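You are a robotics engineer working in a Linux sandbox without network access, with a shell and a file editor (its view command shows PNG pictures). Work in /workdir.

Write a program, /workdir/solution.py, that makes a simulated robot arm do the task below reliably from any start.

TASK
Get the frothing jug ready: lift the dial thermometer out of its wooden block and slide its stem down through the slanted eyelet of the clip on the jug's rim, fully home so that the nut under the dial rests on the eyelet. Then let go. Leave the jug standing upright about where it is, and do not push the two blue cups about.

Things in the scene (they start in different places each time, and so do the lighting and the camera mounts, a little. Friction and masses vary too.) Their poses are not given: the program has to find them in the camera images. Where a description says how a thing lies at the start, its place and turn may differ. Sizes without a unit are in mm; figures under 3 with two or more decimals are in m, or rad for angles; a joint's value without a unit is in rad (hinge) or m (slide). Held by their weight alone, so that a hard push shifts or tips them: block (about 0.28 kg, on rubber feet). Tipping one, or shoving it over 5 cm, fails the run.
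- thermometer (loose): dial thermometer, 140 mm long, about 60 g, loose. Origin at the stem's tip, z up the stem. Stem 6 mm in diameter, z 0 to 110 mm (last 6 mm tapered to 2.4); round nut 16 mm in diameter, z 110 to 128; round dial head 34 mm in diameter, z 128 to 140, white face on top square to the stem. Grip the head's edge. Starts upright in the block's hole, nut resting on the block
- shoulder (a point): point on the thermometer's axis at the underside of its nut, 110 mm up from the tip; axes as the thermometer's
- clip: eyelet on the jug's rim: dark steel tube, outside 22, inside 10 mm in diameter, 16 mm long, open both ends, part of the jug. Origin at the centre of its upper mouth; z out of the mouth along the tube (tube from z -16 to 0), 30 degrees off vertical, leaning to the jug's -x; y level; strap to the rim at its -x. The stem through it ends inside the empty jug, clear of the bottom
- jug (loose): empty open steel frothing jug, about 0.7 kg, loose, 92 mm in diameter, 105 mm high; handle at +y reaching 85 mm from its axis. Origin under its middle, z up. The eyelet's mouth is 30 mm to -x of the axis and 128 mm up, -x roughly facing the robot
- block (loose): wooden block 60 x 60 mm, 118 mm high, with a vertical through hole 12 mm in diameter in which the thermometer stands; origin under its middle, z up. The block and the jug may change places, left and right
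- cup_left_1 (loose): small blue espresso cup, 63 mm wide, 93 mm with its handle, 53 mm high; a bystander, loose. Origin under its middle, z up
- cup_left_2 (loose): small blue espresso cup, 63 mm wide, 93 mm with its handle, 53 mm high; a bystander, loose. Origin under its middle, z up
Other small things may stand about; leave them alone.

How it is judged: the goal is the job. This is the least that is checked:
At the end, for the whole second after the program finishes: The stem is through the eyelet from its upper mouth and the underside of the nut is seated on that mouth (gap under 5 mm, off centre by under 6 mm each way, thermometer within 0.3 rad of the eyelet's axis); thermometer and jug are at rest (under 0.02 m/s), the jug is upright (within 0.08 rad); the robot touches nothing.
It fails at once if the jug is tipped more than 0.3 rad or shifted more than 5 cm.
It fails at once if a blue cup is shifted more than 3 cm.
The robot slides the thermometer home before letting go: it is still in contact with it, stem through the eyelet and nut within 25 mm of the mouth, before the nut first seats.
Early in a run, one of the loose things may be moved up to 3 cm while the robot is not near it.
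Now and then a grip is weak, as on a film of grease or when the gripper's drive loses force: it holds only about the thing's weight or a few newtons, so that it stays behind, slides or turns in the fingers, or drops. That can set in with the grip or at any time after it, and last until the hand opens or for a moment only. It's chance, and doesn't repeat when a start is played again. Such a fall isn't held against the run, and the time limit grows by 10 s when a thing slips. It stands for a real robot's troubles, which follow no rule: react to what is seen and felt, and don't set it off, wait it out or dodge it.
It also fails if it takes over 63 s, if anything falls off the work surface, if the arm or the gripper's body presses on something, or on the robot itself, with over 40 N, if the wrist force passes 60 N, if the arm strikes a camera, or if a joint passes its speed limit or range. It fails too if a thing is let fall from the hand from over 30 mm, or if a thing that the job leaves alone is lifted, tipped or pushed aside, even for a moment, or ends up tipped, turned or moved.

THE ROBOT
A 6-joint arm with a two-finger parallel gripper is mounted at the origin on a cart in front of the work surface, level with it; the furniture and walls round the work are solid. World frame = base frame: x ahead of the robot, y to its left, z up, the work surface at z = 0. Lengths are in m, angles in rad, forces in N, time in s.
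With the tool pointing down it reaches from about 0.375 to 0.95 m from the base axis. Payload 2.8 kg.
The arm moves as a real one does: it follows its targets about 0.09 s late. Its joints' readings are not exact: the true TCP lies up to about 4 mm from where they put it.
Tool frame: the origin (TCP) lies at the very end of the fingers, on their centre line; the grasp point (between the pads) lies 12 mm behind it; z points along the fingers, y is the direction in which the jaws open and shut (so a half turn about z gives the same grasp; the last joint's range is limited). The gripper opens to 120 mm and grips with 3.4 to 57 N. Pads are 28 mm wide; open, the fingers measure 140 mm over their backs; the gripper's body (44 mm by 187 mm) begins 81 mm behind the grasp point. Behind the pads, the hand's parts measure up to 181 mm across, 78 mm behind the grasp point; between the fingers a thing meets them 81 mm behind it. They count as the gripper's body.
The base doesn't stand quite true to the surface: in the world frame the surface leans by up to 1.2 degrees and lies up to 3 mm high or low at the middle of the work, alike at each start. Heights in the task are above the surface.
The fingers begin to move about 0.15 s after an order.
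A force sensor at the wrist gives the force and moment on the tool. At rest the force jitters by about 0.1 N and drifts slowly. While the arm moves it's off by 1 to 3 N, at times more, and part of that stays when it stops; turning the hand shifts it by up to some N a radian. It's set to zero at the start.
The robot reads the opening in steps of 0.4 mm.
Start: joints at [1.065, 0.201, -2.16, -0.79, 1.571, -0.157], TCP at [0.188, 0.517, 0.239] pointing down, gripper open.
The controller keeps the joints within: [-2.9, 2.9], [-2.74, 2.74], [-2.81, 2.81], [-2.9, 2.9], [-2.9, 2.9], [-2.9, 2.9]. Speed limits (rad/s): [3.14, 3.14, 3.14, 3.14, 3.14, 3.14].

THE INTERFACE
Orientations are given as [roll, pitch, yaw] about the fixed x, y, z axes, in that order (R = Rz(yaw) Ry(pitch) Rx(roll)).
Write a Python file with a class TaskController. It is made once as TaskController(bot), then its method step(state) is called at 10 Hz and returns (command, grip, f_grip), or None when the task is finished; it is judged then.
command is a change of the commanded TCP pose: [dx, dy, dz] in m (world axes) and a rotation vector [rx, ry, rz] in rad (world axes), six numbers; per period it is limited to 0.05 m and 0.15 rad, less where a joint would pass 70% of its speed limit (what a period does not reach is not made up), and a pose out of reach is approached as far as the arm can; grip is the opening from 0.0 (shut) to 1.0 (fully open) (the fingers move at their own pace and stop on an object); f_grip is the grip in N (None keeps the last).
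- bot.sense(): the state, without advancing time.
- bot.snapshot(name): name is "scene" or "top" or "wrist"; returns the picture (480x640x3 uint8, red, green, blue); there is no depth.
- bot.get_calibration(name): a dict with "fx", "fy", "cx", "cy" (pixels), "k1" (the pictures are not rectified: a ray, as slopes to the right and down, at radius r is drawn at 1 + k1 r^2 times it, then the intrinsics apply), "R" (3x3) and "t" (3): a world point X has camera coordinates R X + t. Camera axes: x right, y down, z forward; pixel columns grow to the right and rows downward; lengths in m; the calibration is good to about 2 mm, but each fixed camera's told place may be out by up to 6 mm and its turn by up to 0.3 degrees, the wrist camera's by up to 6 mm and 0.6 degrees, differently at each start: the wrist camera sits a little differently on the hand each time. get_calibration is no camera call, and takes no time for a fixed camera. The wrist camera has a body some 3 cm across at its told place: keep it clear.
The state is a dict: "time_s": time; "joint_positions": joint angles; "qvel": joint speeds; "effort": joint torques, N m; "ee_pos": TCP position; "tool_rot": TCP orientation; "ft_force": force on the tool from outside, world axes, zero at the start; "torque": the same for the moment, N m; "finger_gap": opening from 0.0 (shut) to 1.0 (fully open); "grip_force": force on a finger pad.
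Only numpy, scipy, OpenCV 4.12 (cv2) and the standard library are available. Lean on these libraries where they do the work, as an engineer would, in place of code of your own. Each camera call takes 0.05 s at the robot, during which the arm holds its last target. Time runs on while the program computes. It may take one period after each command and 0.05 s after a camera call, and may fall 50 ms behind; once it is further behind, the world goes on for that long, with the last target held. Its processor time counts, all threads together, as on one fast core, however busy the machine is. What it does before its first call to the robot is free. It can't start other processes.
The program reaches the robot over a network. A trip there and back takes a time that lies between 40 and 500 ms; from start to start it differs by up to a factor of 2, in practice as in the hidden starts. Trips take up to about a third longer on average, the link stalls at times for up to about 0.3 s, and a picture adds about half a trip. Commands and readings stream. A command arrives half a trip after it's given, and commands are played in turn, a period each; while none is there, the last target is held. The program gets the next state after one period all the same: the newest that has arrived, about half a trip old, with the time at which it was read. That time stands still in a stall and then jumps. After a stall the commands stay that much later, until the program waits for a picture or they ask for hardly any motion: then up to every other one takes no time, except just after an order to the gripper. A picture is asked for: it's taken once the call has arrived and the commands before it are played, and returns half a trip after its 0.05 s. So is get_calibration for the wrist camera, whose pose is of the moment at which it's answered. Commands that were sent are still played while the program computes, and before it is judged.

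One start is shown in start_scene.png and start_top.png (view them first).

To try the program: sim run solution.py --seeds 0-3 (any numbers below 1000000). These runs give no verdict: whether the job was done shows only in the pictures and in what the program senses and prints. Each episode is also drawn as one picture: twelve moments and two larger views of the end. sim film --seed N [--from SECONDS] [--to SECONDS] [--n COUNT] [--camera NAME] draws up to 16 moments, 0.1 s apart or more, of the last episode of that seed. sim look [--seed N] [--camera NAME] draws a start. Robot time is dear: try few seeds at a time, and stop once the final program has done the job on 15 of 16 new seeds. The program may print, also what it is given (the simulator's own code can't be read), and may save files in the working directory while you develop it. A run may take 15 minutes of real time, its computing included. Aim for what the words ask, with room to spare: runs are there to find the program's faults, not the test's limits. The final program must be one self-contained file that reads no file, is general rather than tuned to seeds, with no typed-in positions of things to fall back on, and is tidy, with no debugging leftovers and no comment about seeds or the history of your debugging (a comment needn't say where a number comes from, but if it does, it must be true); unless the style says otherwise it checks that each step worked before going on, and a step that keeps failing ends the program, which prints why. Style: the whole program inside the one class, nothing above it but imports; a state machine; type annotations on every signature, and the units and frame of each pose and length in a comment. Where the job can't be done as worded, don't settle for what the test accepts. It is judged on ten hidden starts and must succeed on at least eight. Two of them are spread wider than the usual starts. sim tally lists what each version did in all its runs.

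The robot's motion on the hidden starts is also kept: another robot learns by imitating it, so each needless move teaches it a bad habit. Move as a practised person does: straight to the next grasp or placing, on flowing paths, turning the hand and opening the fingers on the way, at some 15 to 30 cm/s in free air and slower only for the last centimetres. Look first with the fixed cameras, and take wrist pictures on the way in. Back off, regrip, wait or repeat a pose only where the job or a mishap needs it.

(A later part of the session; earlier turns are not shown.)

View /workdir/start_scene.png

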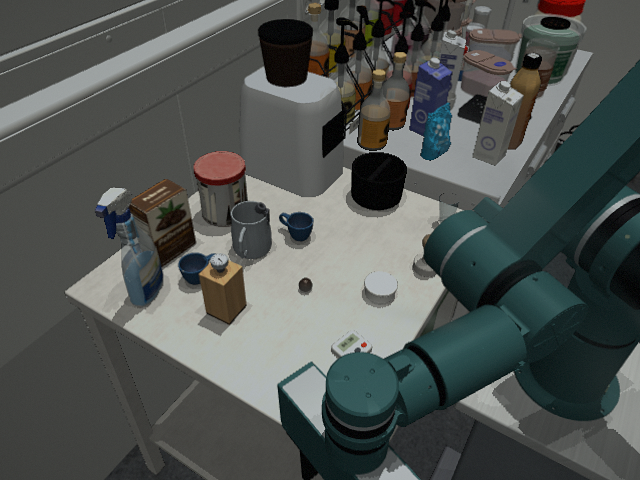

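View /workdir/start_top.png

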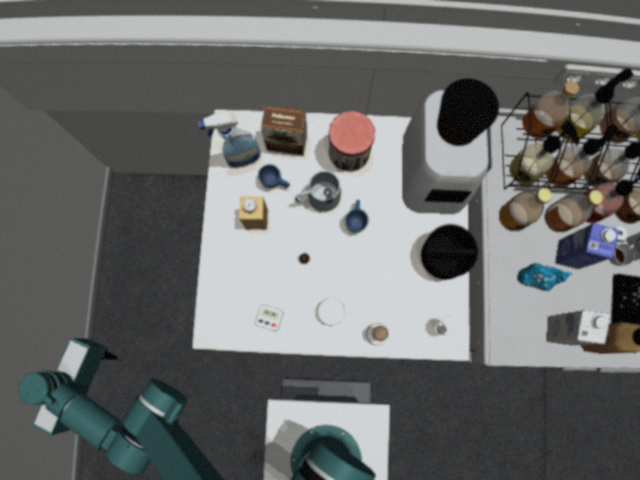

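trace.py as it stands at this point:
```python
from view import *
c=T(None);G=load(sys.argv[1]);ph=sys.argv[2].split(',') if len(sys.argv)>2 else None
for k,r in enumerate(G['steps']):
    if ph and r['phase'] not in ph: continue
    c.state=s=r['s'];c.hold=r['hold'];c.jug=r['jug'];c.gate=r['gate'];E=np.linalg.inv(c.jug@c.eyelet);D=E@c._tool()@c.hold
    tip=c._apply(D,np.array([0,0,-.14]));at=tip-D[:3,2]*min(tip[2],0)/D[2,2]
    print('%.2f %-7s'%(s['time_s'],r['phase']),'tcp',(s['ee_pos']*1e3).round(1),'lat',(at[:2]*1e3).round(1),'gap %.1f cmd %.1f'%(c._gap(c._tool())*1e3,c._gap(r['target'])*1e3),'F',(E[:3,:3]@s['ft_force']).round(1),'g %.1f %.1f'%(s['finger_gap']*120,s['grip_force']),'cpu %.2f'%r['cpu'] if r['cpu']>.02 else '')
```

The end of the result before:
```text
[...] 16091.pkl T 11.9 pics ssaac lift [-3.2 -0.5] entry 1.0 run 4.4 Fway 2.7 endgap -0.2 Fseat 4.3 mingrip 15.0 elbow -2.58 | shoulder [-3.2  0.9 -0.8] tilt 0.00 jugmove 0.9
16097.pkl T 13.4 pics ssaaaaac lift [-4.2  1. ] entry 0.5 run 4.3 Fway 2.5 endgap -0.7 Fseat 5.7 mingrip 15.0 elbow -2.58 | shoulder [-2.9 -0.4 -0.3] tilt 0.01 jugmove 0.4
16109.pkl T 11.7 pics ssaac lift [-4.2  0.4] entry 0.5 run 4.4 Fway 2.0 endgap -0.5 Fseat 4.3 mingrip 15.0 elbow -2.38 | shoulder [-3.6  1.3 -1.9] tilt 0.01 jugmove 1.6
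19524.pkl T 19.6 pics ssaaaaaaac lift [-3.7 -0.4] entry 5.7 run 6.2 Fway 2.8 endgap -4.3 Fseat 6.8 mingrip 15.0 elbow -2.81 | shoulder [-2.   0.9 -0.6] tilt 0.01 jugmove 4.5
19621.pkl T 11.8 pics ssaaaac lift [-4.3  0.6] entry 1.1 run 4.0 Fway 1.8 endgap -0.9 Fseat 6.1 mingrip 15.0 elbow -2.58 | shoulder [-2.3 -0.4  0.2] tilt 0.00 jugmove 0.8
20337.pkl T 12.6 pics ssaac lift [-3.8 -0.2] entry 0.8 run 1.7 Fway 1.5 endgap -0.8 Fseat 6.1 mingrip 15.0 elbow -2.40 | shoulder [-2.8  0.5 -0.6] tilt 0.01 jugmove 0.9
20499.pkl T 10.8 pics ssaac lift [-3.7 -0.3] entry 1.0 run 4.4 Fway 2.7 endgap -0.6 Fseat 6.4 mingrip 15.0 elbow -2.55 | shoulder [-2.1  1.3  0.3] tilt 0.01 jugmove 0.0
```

```bash
cd /workdir; python3 view.py runs/*16097.pkl runs/*19524.pkl runs/*19621.pkl runs/*16091.pkl; python3 trace.py runs/*16091.pkl seat,release; python3 trace.py runs/*19524.pkl | sed -n '60,125p'
```

View /workdir/d/a.png

```text
runs/179921616097.pkl
 mount [-4.6832  1.2472  1.2348] 0.91 dial (array([479.156 , 285.2558, 143.7362]), array([11.656 ,  0.2558, -4.2638]))
 hold True [ -4.5693  -0.1185 -17.2996] [-0.5143 -0.0061] tip [ 67.4318   0.7362 102.7633] jug False [ 420.  -162.5  105. ] [  0.   0. -57.] dyaw 0 rel [ 0.2215 -0.4946 55.1996]
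 hold True [ -4.4517  -0.0782 -17.5319] [-0.514  -0.0058] tip [ 67.5075   0.7401 102.5564] jug False [ 420.  -162.5  105. ] [  0.   0. -57.] dyaw 0 rel [ 8.962   0.0352 68.0712]
 hold True [ -4.6234  -0.1256 -17.2293] [-0.5152 -0.0061] tip [ 67.5009   0.7218 102.7597] jug False [ 420.  -162.5  105. ] [  0.   0. -57.] dyaw 0 rel [17.174  -0.0117 81.2176]
 hold True [ -4.4523  -0.0689 -17.5429] [-0.5139 -0.0057] tip [ 67.4894   0.7281 102.5561] jug True [ 438.1095 -178.8853  106.0397] [ -0.1   0.1 -44.1] dyaw 13 rel [  3.9577  11.072  105.0468]
 hold True [ -4.5984  -0.1218 -17.2499] [-0.5134 -0.0057] tip [ 67.2761   0.6831 102.8892] jug True [ 439.8148 -182.9775  105.364 ] [ -0.5  -1.1 -47.6] dyaw -4 rel [-0.7972 -0.8532 17.4108]
runs/179921619524.pkl
 mount [0. 0. 0.] 0.12 dial (array([ 609.9659, -176.9539,  153.1699]), array([  2.4659, -14.4539,   5.1699]))
 hold True [  1.2872   0.8337 -19.144 ] [-0.3327  0.016 ] tip [ 47.8707  -1.4098 112.8595] jug True [502.7064 250.0087 105.3136] [-0.6 -1.1 26.6] dyaw 12 rel [-14.5908  13.972   67.8162]
 hold True [  2.6317   0.716  -16.6399] [0.1463 0.0032] tip [-17.8556   0.2636 121.8522] jug True [502.2505 249.0568 103.7881] [-0.5 -0.8 26.2] dyaw -0 rel [-63.4076   5.2296  27.7459]
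 hold True [  2.7168   0.7526 -16.7386] [0.1635 0.0042] tip [-20.1801   0.1614 121.375 ] jug True [501.4896 249.7292 102.6486] [-0.3 -0.9 26.6] dyaw 0 rel [ 4.106  -1.1593 11.9909]
 hold True [  2.4762   0.722  -16.7539] [0.1248 0.0056] tip [-14.9905  -0.0599 122.15  ] jug True [513.3551 254.9261 104.3667] [-0.3 -0.9 28.3] dyaw 2 rel [ 1.6657  3.4023 35.6741]
 hold True [  2.5073   0.7441 -16.8161] [0.1252 0.0043] tip [-15.0173   0.1444 122.0815] jug True [514.1698 255.7119 102.9858] [-0.3 -0.8 28.2] dyaw -0 rel [ 4.2711 -0.4254 12.3808]
 hold True [  2.3405   0.7356 -16.7543] [0.1011 0.0042] tip [-11.8109   0.1417 122.5274] jug True [523.8722 259.9641 104.1396] [-0.3 -0.8 30.1] dyaw 2 rel [ 0.4965  3.9791 35.1138]
 hold True [  2.4915   0.8077 -17.0404] [ 0.0862 -0.0005] tip [ -9.571    0.8712 122.439 ] jug True [525.407  260.1578 103.3838] [-0.3 -0.8 29.9] dyaw -0 rel [ 5.9244 -1.9922 12.5158]
runs/179921619621.pkl
 mount [ 0.7986 -5.9123 -5.3362] 0.89 dial (array([551.8969, 198.8986, 145.3402]), array([ 1.8969, -6.1014, -2.6598]))
 hold True [ -4.0527  -0.1076 -17.2515] [-0.5774  0.0009] tip [76.7875 -0.2324 97.05  ] jug False [427.5 -87.5 105. ] [  0.   0. -18.] dyaw 0 rel [ 0.2965 -0.5883 55.5328]
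 hold True [ -4.0488  -0.1028 -17.2622] [-0.5777  0.001 ] tip [76.836  -0.2414 97.0078] jug False [427.5 -87.5 105. ] [  0.   0. -18.] dyaw 0 rel [ 8.0939 -0.0237 66.8103]
 hold True [ -4.0551  -0.1105 -17.2506] [-0.5778  0.001 ] tip [76.8325 -0.2453 97.0174] jug True [ 441.0652 -101.4941  104.9068] [ -0.3  -0.7 -13.8] dyaw 4 rel [ 3.9774 14.1348 89.2165]
 hold True [ -4.2335  -0.1891 -16.8899] [-0.5769  0.001 ] tip [76.5376 -0.333  97.4606] jug True [ 440.718  -100.7082  103.5367] [ -0.5  -0.6 -13.5] dyaw 0 rel [ 2.6375 -0.6949 15.2806]
runs/179921616091.pkl
 mount [-3.5888 -4.316   1.7577] 0.82 dial (array([677.4642, 224.1832, 148.5156]), array([ 4.9642, -5.8168,  0.5156]))
 hold True [ -1.5123  -0.0943 -17.3932] [-0.4891  0.0163] tip [ 66.9577  -2.3711 104.6997] jug True [ 447.982  -142.2981  104.6463] [-0.4 -0.7  8.9] dyaw -0 rel [ 1.8859  7.9271 54.7424]
 hold True [ -1.5984  -0.1235 -17.2289] [-0.4878  0.0165] tip [ 66.692   -2.4364 104.9638] jug True [ 448.9337 -141.6198  104.8652] [-0.5 -0.7  8.8] dyaw -0 rel [-0.9309 -1.5713 14.622 ]
8.69 seat    tcp [ 344.6 -162.1  244.1] lat [-2.3 -1.9] gap 124.7 cmd 121.3 F [ 0.5  1.  -0.1] g 33.3 15.0 cpu 0.35
9.08 seat    tcp [ 345.9 -161.2  244.7] lat [-0.3 -1.4] gap 124.6 cmd 116.7 F [0.4 0.4 0. ] g 33.3 15.0 
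9.18 seat    tcp [ 347.  -160.9  243.4] lat [ 0.  -1.3] gap 122.9 cmd 113.0 F [ 0.7  0.  -0.5] g 33.3 15.0 
9.28 seat    tcp [ 349.1 -160.   240. ] lat [ 0.1 -0.5] gap 118.8 cmd 110.0 F [ 0.1  0.7 -0.8] g 33.3 15.0 
9.38 seat    tcp [ 351.3 -159.3  236.3] lat [-0. -0.] gap 114.4 cmd 107.1 F [ 0.1 -0.  -0.4] g 33.3 15.0 
9.48 seat    tcp [ 352.9 -158.9  233.3] lat [-0.1  0.1] gap 111.0 cmd 102.1 F [-0.2 -0.4 -1. ] g 33.3 15.0 
9.58 seat    tcp [ 354.5 -158.8  231. ] lat [ 0.2 -0.1] gap 108.2 cmd 91.4 F [ 0.   0.7 -0.5] g 33.3 15.0 
9.68 seat    tcp [ 356.8 -158.7  227.9] lat [ 0.8 -0.5] gap 104.5 cmd 79.0 F [ 0.5  1.4 -0.2] g 33.3 15.0 
9.78 seat    tcp [ 361.  -158.3  221.5] lat [ 1.5 -1.1] gap 96.8 cmd 66.5 F [ 0.2 -0.6  0.5] g 33.3 15.0 
9.88 seat    tcp [ 366.3 -157.1  211.2] lat [ 1.  -0.8] gap 85.1 cmd 54.1 F [-0.6  0.3 -0. ] g 33.3 15.0 
9.98 seat    tcp [ 372.1 -155.8  200. ] lat [ 0.7 -0.6] gap 72.5 cmd 41.6 F [-0.3  1.  -0.9] g 33.3 15.0 
10.08 seat    tcp [ 378.2 -154.7  189. ] lat [ 0.7 -0.6] gap 59.9 cmd 29.2 F [-0.5 -0.8  0.4] g 33.3 15.0 
10.18 seat    tcp [ 384.1 -153.5  178. ] lat [ 0.6 -0.5] gap 47.4 cmd 17.0 F [-0.1  0.3  0.7] g 33.3 15.0 
10.28 seat    tcp [ 389.  -151.7  166.3] lat [-0.7  0.3] gap 34.6 cmd 9.2 F [0.3 0.1 0.7] g 33.3 15.0 
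10.38 seat    tcp [ 393.2 -149.5  154.4] lat [-2.7  1.7] gap 22.0 cmd 5.3 F [ 2.5 -0.7 -1.4] g 33.3 15.0 
10.48 seat    tcp [ 397.1 -148.1  145.1] lat [-3.7  2.3] gap 11.8 cmd 2.8 F [ 1.7 -1.1 -1.3] g 33.3 15.0 
10.58 seat    tcp [ 399.9 -147.6  139.9] lat [-3.7  2.3] gap 5.9 cmd 1.3 F [ 0.6  0.4 -1. ] g 33.3 15.0 
10.68 seat    tcp [ 402.5 -147.8  138.2] lat [-2.3  1.5] gap 3.2 cmd -0.0 F [-0.1  0.2 -0.2] g 33.3 15.0 
10.78 seat    tcp [ 404.5 -148.3  137.5] lat [-0.9  0.7] gap 1.7 cmd -0.0 F [0.6 0.5 0.3] g 33.3 15.0 
10.88 seat    tcp [ 405.6 -148.5  136.7] lat [-0.4  0.3] gap 0.5 cmd -0.5 F [ 0.   0.8 -0.1] g 33.3 15.0 
10.98 release tcp [ 406.1 -148.8  136.6] lat [-0.  -0.1] gap 0.1 cmd -0.5 F [0.6 1.2 2.2] g 33.3 15.0 
11.08 release tcp [ 406.5 -148.9  136.5] lat [ 0.2 -0.3] gap -0.0 cmd -0.5 F [0.5 0.8 3.3] g 33.3 15.0 
11.18 release tcp [ 406.7 -149.1  136.4] lat [ 0.4 -0.5] gap -0.2 cmd -0.5 F [0.7 0.9 4.1] g 33.3 15.0 
6.35 align   tcp [ 598.8 -168.9  287.2] lat [  54.9 -421.8] gap 104.3 cmd 115.0 F [-0.8  0.1  1.1] g 33.3 15.0 
6.45 align   tcp [ 590.4 -155.   290.4] lat [  55.2 -404.7] gap 109.5 cmd 118.5 F [ 2.2  1.  -0.5] g 33.3 15.0 
6.55 align   tcp [ 578.4 -137.9  289.5] lat [  51.1 -383.3] gap 112.4 cmd 122.0 F [ 1.5  0.5 -0.1] g 33.3 15.0 
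6.65 align   tcp [ 566.9 -120.4  289.9] lat [  48.6 -361.9] gap 116.2 cmd 125.4 F [ 2.4  0.1 -0.9] g 33.3 15.0 
6.75 align   tcp [ 555.  -102.5  290. ] lat [  45.9 -340.4] gap 119.8 cmd 128.8 F [ 0.7  2.  -0.8] g 33.3 15.0 
6.85 align   tcp [543.  -84.5 289.9] lat [  43.1 -318.9] gap 123.4 cmd 132.1 F [-1.4  0.9 -2.4] g 33.3 15.0 
6.95 align   tcp [530.9 -66.3 289.7] lat [  40.4 -297.4] gap 126.9 cmd 135.4 F [-1.1  0.6 -1.8] g 33.3 15.0 
7.05 align   tcp [518.7 -47.8 289.5] lat [  37.6 -276. ] gap 130.3 cmd 138.5 F [-0.7 -0.1 -0.1] g 33.3 15.0 
7.15 align   tcp [506.4 -29.1 289.1] lat [  34.9 -254.5] gap 133.7 cmd 141.6 F [ 1.7 -0.8 -1.4] g 33.3 15.0 
7.25 align   tcp [494.1 -10.2 288.7] lat [  32.1 -233. ] gap 136.9 cmd 144.6 F [ 0.6 -0.8 -1.3] g 33.3 15.0 
7.35 align   tcp [481.6   9.1 288.1] lat [  29.2 -211.5] gap 140.1 cmd 147.6 F [1.  1.5 1.8] g 33.3 15.0 
7.45 align   tcp [468.3  28.6 286.7] lat [  24.9 -189.6] gap 142.9 cmd 150.4 F [-0.9  0.5  1.6] g 33.3 15.0 
7.55 align   tcp [454.6  48.4 284.7] lat [  19.7 -167.5] gap 145.4 cmd 153.1 F [-0.9 -0.2  0.5] g 33.3 15.0 
7.65 align   tcp [442.4  68.3 284.2] lat [  17.2 -146.2] gap 148.4 cmd 155.7 F [-0.7  2.3  0.5] g 33.3 15.0 
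7.75 align   tcp [430.1  88.5 283.4] lat [  14.4 -124.8] gap 151.1 cmd 158.2 F [-0.6  0.9 -0.5] g 33.3 15.0 
7.85 align   tcp [417.9 108.9 282.6] lat [  11.7 -103.5] gap 153.8 cmd 160.6 F [-0.1  0.7  0.5] g 33.3 15.0 
7.95 align   tcp [405.8 129.6 281.7] lat [  9.  -82.1] gap 156.4 cmd 162.5 F [-0.3  0.8 -1.4] g 33.3 15.0 
8.05 align   tcp [393.8 150.5 280.8] lat [  6.2 -60.8] gap 158.8 cmd 163.8 F [ 0.9  1.2 -1.3] g 33.3 15.0 
8.15 align   tcp [382.4 170.3 279.8] lat [  3.3 -40.6] gap 161.0 cmd 164.4 F [ 2.7  1.8 -1.5] g 33.3 15.0 
8.25 align   tcp [373.2 186.5 278.9] lat [  0.8 -24.3] gap 162.7 cmd 165.0 F [ 0.8  1.3 -1.3] g 33.3 15.0 
8.35 align   tcp [367.3 197.2 278.8] lat [ -0.4 -13.4] gap 164.0 cmd 165.0 F [ 0.5  1.1 -0. ] g 33.3 15.0 
8.45 align   tcp [364.  204.  279.4] lat [-16.8   8.8] gap 176.5 cmd 173.4 F [-0.4  0.7  0.4] g 33.3 15.0 cpu 0.37
8.82 align   tcp [361.7 210.  279.4] lat [-15.5  14.5] gap 176.3 cmd 167.0 F [ 0.1  0.1 -0.2] g 33.3 15.0 
8.93 align   tcp [362.7 210.4 278.9] lat [-14.7  14.5] gap 175.3 cmd 156.3 F [ 0.2  0.2 -0.1] g 33.3 15.0 
9.03 align   tcp [367.  210.9 277.4] lat [-11.2  14.3] gap 171.9 cmd 144.5 F [ 0.1  1.8 -0.5] g 33.3 15.0 
9.12 align   tcp [375.5 208.9 272.2] lat [-7.  11.1] gap 164.0 cmd 134.4 F [-0.4  1.8 -0.4] g 33.3 15.0 
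9.22 align   tcp [386.5 205.5 264. ] lat [-3.1  6.1] gap 152.6 cmd 127.0 F [-0.   0.2 -0.5] g 33.3 15.0 
9.32 align   tcp [396.2 203.1 255.1] lat [-0.5  1.7] gap 141.1 cmd 124.0 F [-0.3  0.5 -0.9] g 33.3 15.0 
9.43 align   tcp [401.2 203.6 247.3] lat [-0.5  0.7] gap 132.0 cmd 124.0 F [-0.5  0.3 -0.5] g 33.3 15.0 
9.53 align   tcp [403.8 204.5 241.7] lat [-1.1  0.7] gap 125.7 cmd 124.0 F [-0.3  0.4 -1.4] g 33.3 15.0 
9.62 align   tcp [405.1 205.1 240.2] lat [-64.2   5.5] gap 121.7 cmd 123.0 F [-0.   0.6 -0.6] g 33.3 15.0 cpu 0.25
9.96 align   tcp [405.9 204.6 240.7] lat [-63.3   4.8] gap 121.9 cmd 125.3 F [-0.5  0.3 -0.4] g 33.3 15.0 
10.06 align   tcp [406.4 204.6 242. ] lat [-61.3   4.5] gap 122.8 cmd 129.0 F [ 0.3  0.2 -0.6] g 33.3 15.0 
10.16 align   tcp [406.5 204.5 244.2] lat [-57.5   4.2] gap 124.8 cmd 132.7 F [ 0.7  0.4 -0.7] g 33.3 15.0 
10.26 align   tcp [406.6 204.4 247.3] lat [-51.    3.6] gap 127.9 cmd 135.5 F [ 0.7  0.8 -0.2] g 33.3 15.0 
10.36 align   tcp [406.  204.  250.6] lat [-43.1   3. ] gap 131.4 cmd 137.7 F [ 0.3  0.9 -1. ] g 33.3 15.0 
10.46 align   tcp [405.3 203.5 253.2] lat [-35.3   2.3] gap 134.4 cmd 139.3 F [-0.7  0.9 -0.7] g 33.3 15.0 
10.56 align   tcp [405.1 203.2 255.7] lat [-27.5   1.6] gap 137.0 cmd 140.5 F [ 0.8  0.8 -0. ] g 33.3 15.0 
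10.66 align   tcp [405.  203.  257.6] lat [-20.2   0.9] gap 138.9 cmd 141.3 F [ 0.4  0.4 -0.9] g 33.3 15.0 
10.76 align   tcp [405.2 202.8 259.1] lat [-13.3   0.3] gap 140.3 cmd 140.8 F [ 0.5  1.  -1.6] g 33.3 15.0 
10.86 align   tcp [406.5 203.4 259.9] lat [-6.2 -0.3] gap 140.3 cmd 134.3 F [ 0.5  0.5 -1.3] g 33.3 15.0 
10.96 align   tcp [409.7 205.1 260.5] lat [ 2.4 -0.7] gap 139.0 cmd 127.0 F [ 0.7  0.2 -0.5] g 33.3 15.0 
11.06 align   tcp [411.1 206.  256.3] lat [ 4.6 -0.6] gap 134.5 cmd 124.0 F [1.4 0.2 0.1] g 33.3 15.0 
11.16 align   tcp [412.7 206.5 249.2] lat [ 2.9 -0.8] gap 127.6 cmd 124.0 F [0.1 0.2 0.2] g 33.3 15.0 
11.26 align   tcp [415.8 207.1 244.7] lat [ 3.5 -1.6] gap 122.2 cmd 124.0 F [ 0.2  0.1 -1. ] g 33.3 15.0 
11.36 seat    tcp [417.2 207.4 243.9] lat [ 3.2 -2.3] gap 121.7 cmd 121.9 F [ 0.5  0.  -0.3] g 33.3 15.0 cpu 0.25
11.68 seat    tcp [416.9 209.2 244.5] lat [ 4.3 -0.3] gap 122.0 cmd 117.3 F [ 0.5  0.3 -0.4] g 33.3 15.0 
11.78 seat    tcp [417.5 210.1 244.2] lat [5.1 0.3] gap 121.3 cmd 113.4 F [0.3 0.2 0. ] g 33.3 15.0 
11.88 seat    tcp [419.7 211.1 241.3] lat [5.6 0.2] gap 117.6 cmd 110.3 F [ 0.4  1.4 -1.3] g 33.3 15.0 
11.98 seat    tcp [422.1 212.3 237.4] lat [5.8 0.2] gap 112.9 cmd 107.4 F [ 0.2  0.1 -0.1] g 33.3 15.0 
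12.08 seat    tcp [423.7 213.1 234. ] lat [5.5 0.2] gap 109.0 cmd 102.8 F [-0.5  0.2  1.1] g 33.3 15.0 
12.18 align   tcp [425.2 213.9 233.5] lat [7.6 0. ] gap 107.8 cmd 105.8 F [0.3 0.5 8.7] g 33.3 15.0 
12.28 align   tcp [426.9 214.7 230.4] lat [7.7 0.1] gap 104.1 cmd 114.1 F [1.5 0.5 7.1] g 33.3 15.0 
12.38 align   tcp [427.5 214.8 227.2] lat [ 6. -0.] gap 101.1 cmd 123.4 F [-0.5  0.4 -1.5] g 33.3 15.0 
12.48 align   tcp [427.3 214.6 230.1] lat [ 7.4 -0.2] gap 103.8 cmd 132.6 F [-0.1 -0.5 -1.7] g 33.3 15.0 
12.58 align   tcp [422.6 213.7 238.1] lat [7.5 1.1] gap 113.0 cmd 141.0 F [ 0.9 -0.4 -0.2] g 33.3 15.0 
12.68 align   tcp [418.2 212.  246.6] lat [7.9 1.3] gap 122.6 cmd 144.0 F [ 1.6 -0.4 -0.4] g 33.3 15.0 
12.78 align   tcp [414.2 210.3 254.6] lat [1.7 3.2] gap 136.8 cmd 147.2 F [ 1.8  0.9 -0.5] g 33.3 15.0 cpu 0.35
13.12 align   tcp [409.7 206.9 261.4] lat [-0.1  2.5] gap 145.5 cmd 140.5 F [ 0.2  0.4 -0.5] g 33.3 15.0 
13.22 align   tcp [409.7 206.6 260.6] lat [-1.   2.3] gap 144.9 cmd 133.3 F [ 0.5  0.5 -0.9] g 33.3 15.0 
13.32 align   tcp [412.  207.2 260.5] lat [1.2 1.7] gap 143.5 cmd 126.6 F [-0.9  0.   0.7] g 33.3 15.0 
13.43 align   tcp [418.5 208.6 255.6] lat [ 4.  -0.2] gap 135.9 cmd 124.0 F [-0.6 -0.9  0.3] g 33.3 15.0 
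13.53 align   tcp [422.8 209.7 248.2] lat [ 3.6 -1. ] gap 127.3 cmd 124.0 F [ 0.3 -0.1  0.3] g 33.3 15.0 
13.62 align   tcp [425.3 211.  243.1] lat [ 3.2 -1.1] gap 121.5 cmd 124.0 F [ 0.1  0.1 -1.1] g 33.3 15.0 
13.72 seat    tcp [426.  212.  241.9] lat [ 3.3 -1.1] gap 121.8 cmd 122.7 F [-0.1 -0.3 -0.4] g 33.3 15.0 cpu 0.26
14.05 seat    tcp [425.9 212.9 242.8] lat [ 4.6 -0.3] gap 122.4 cmd 117.9 F [ 0.4  0.5 -0.6] g 33.3 15.0
```

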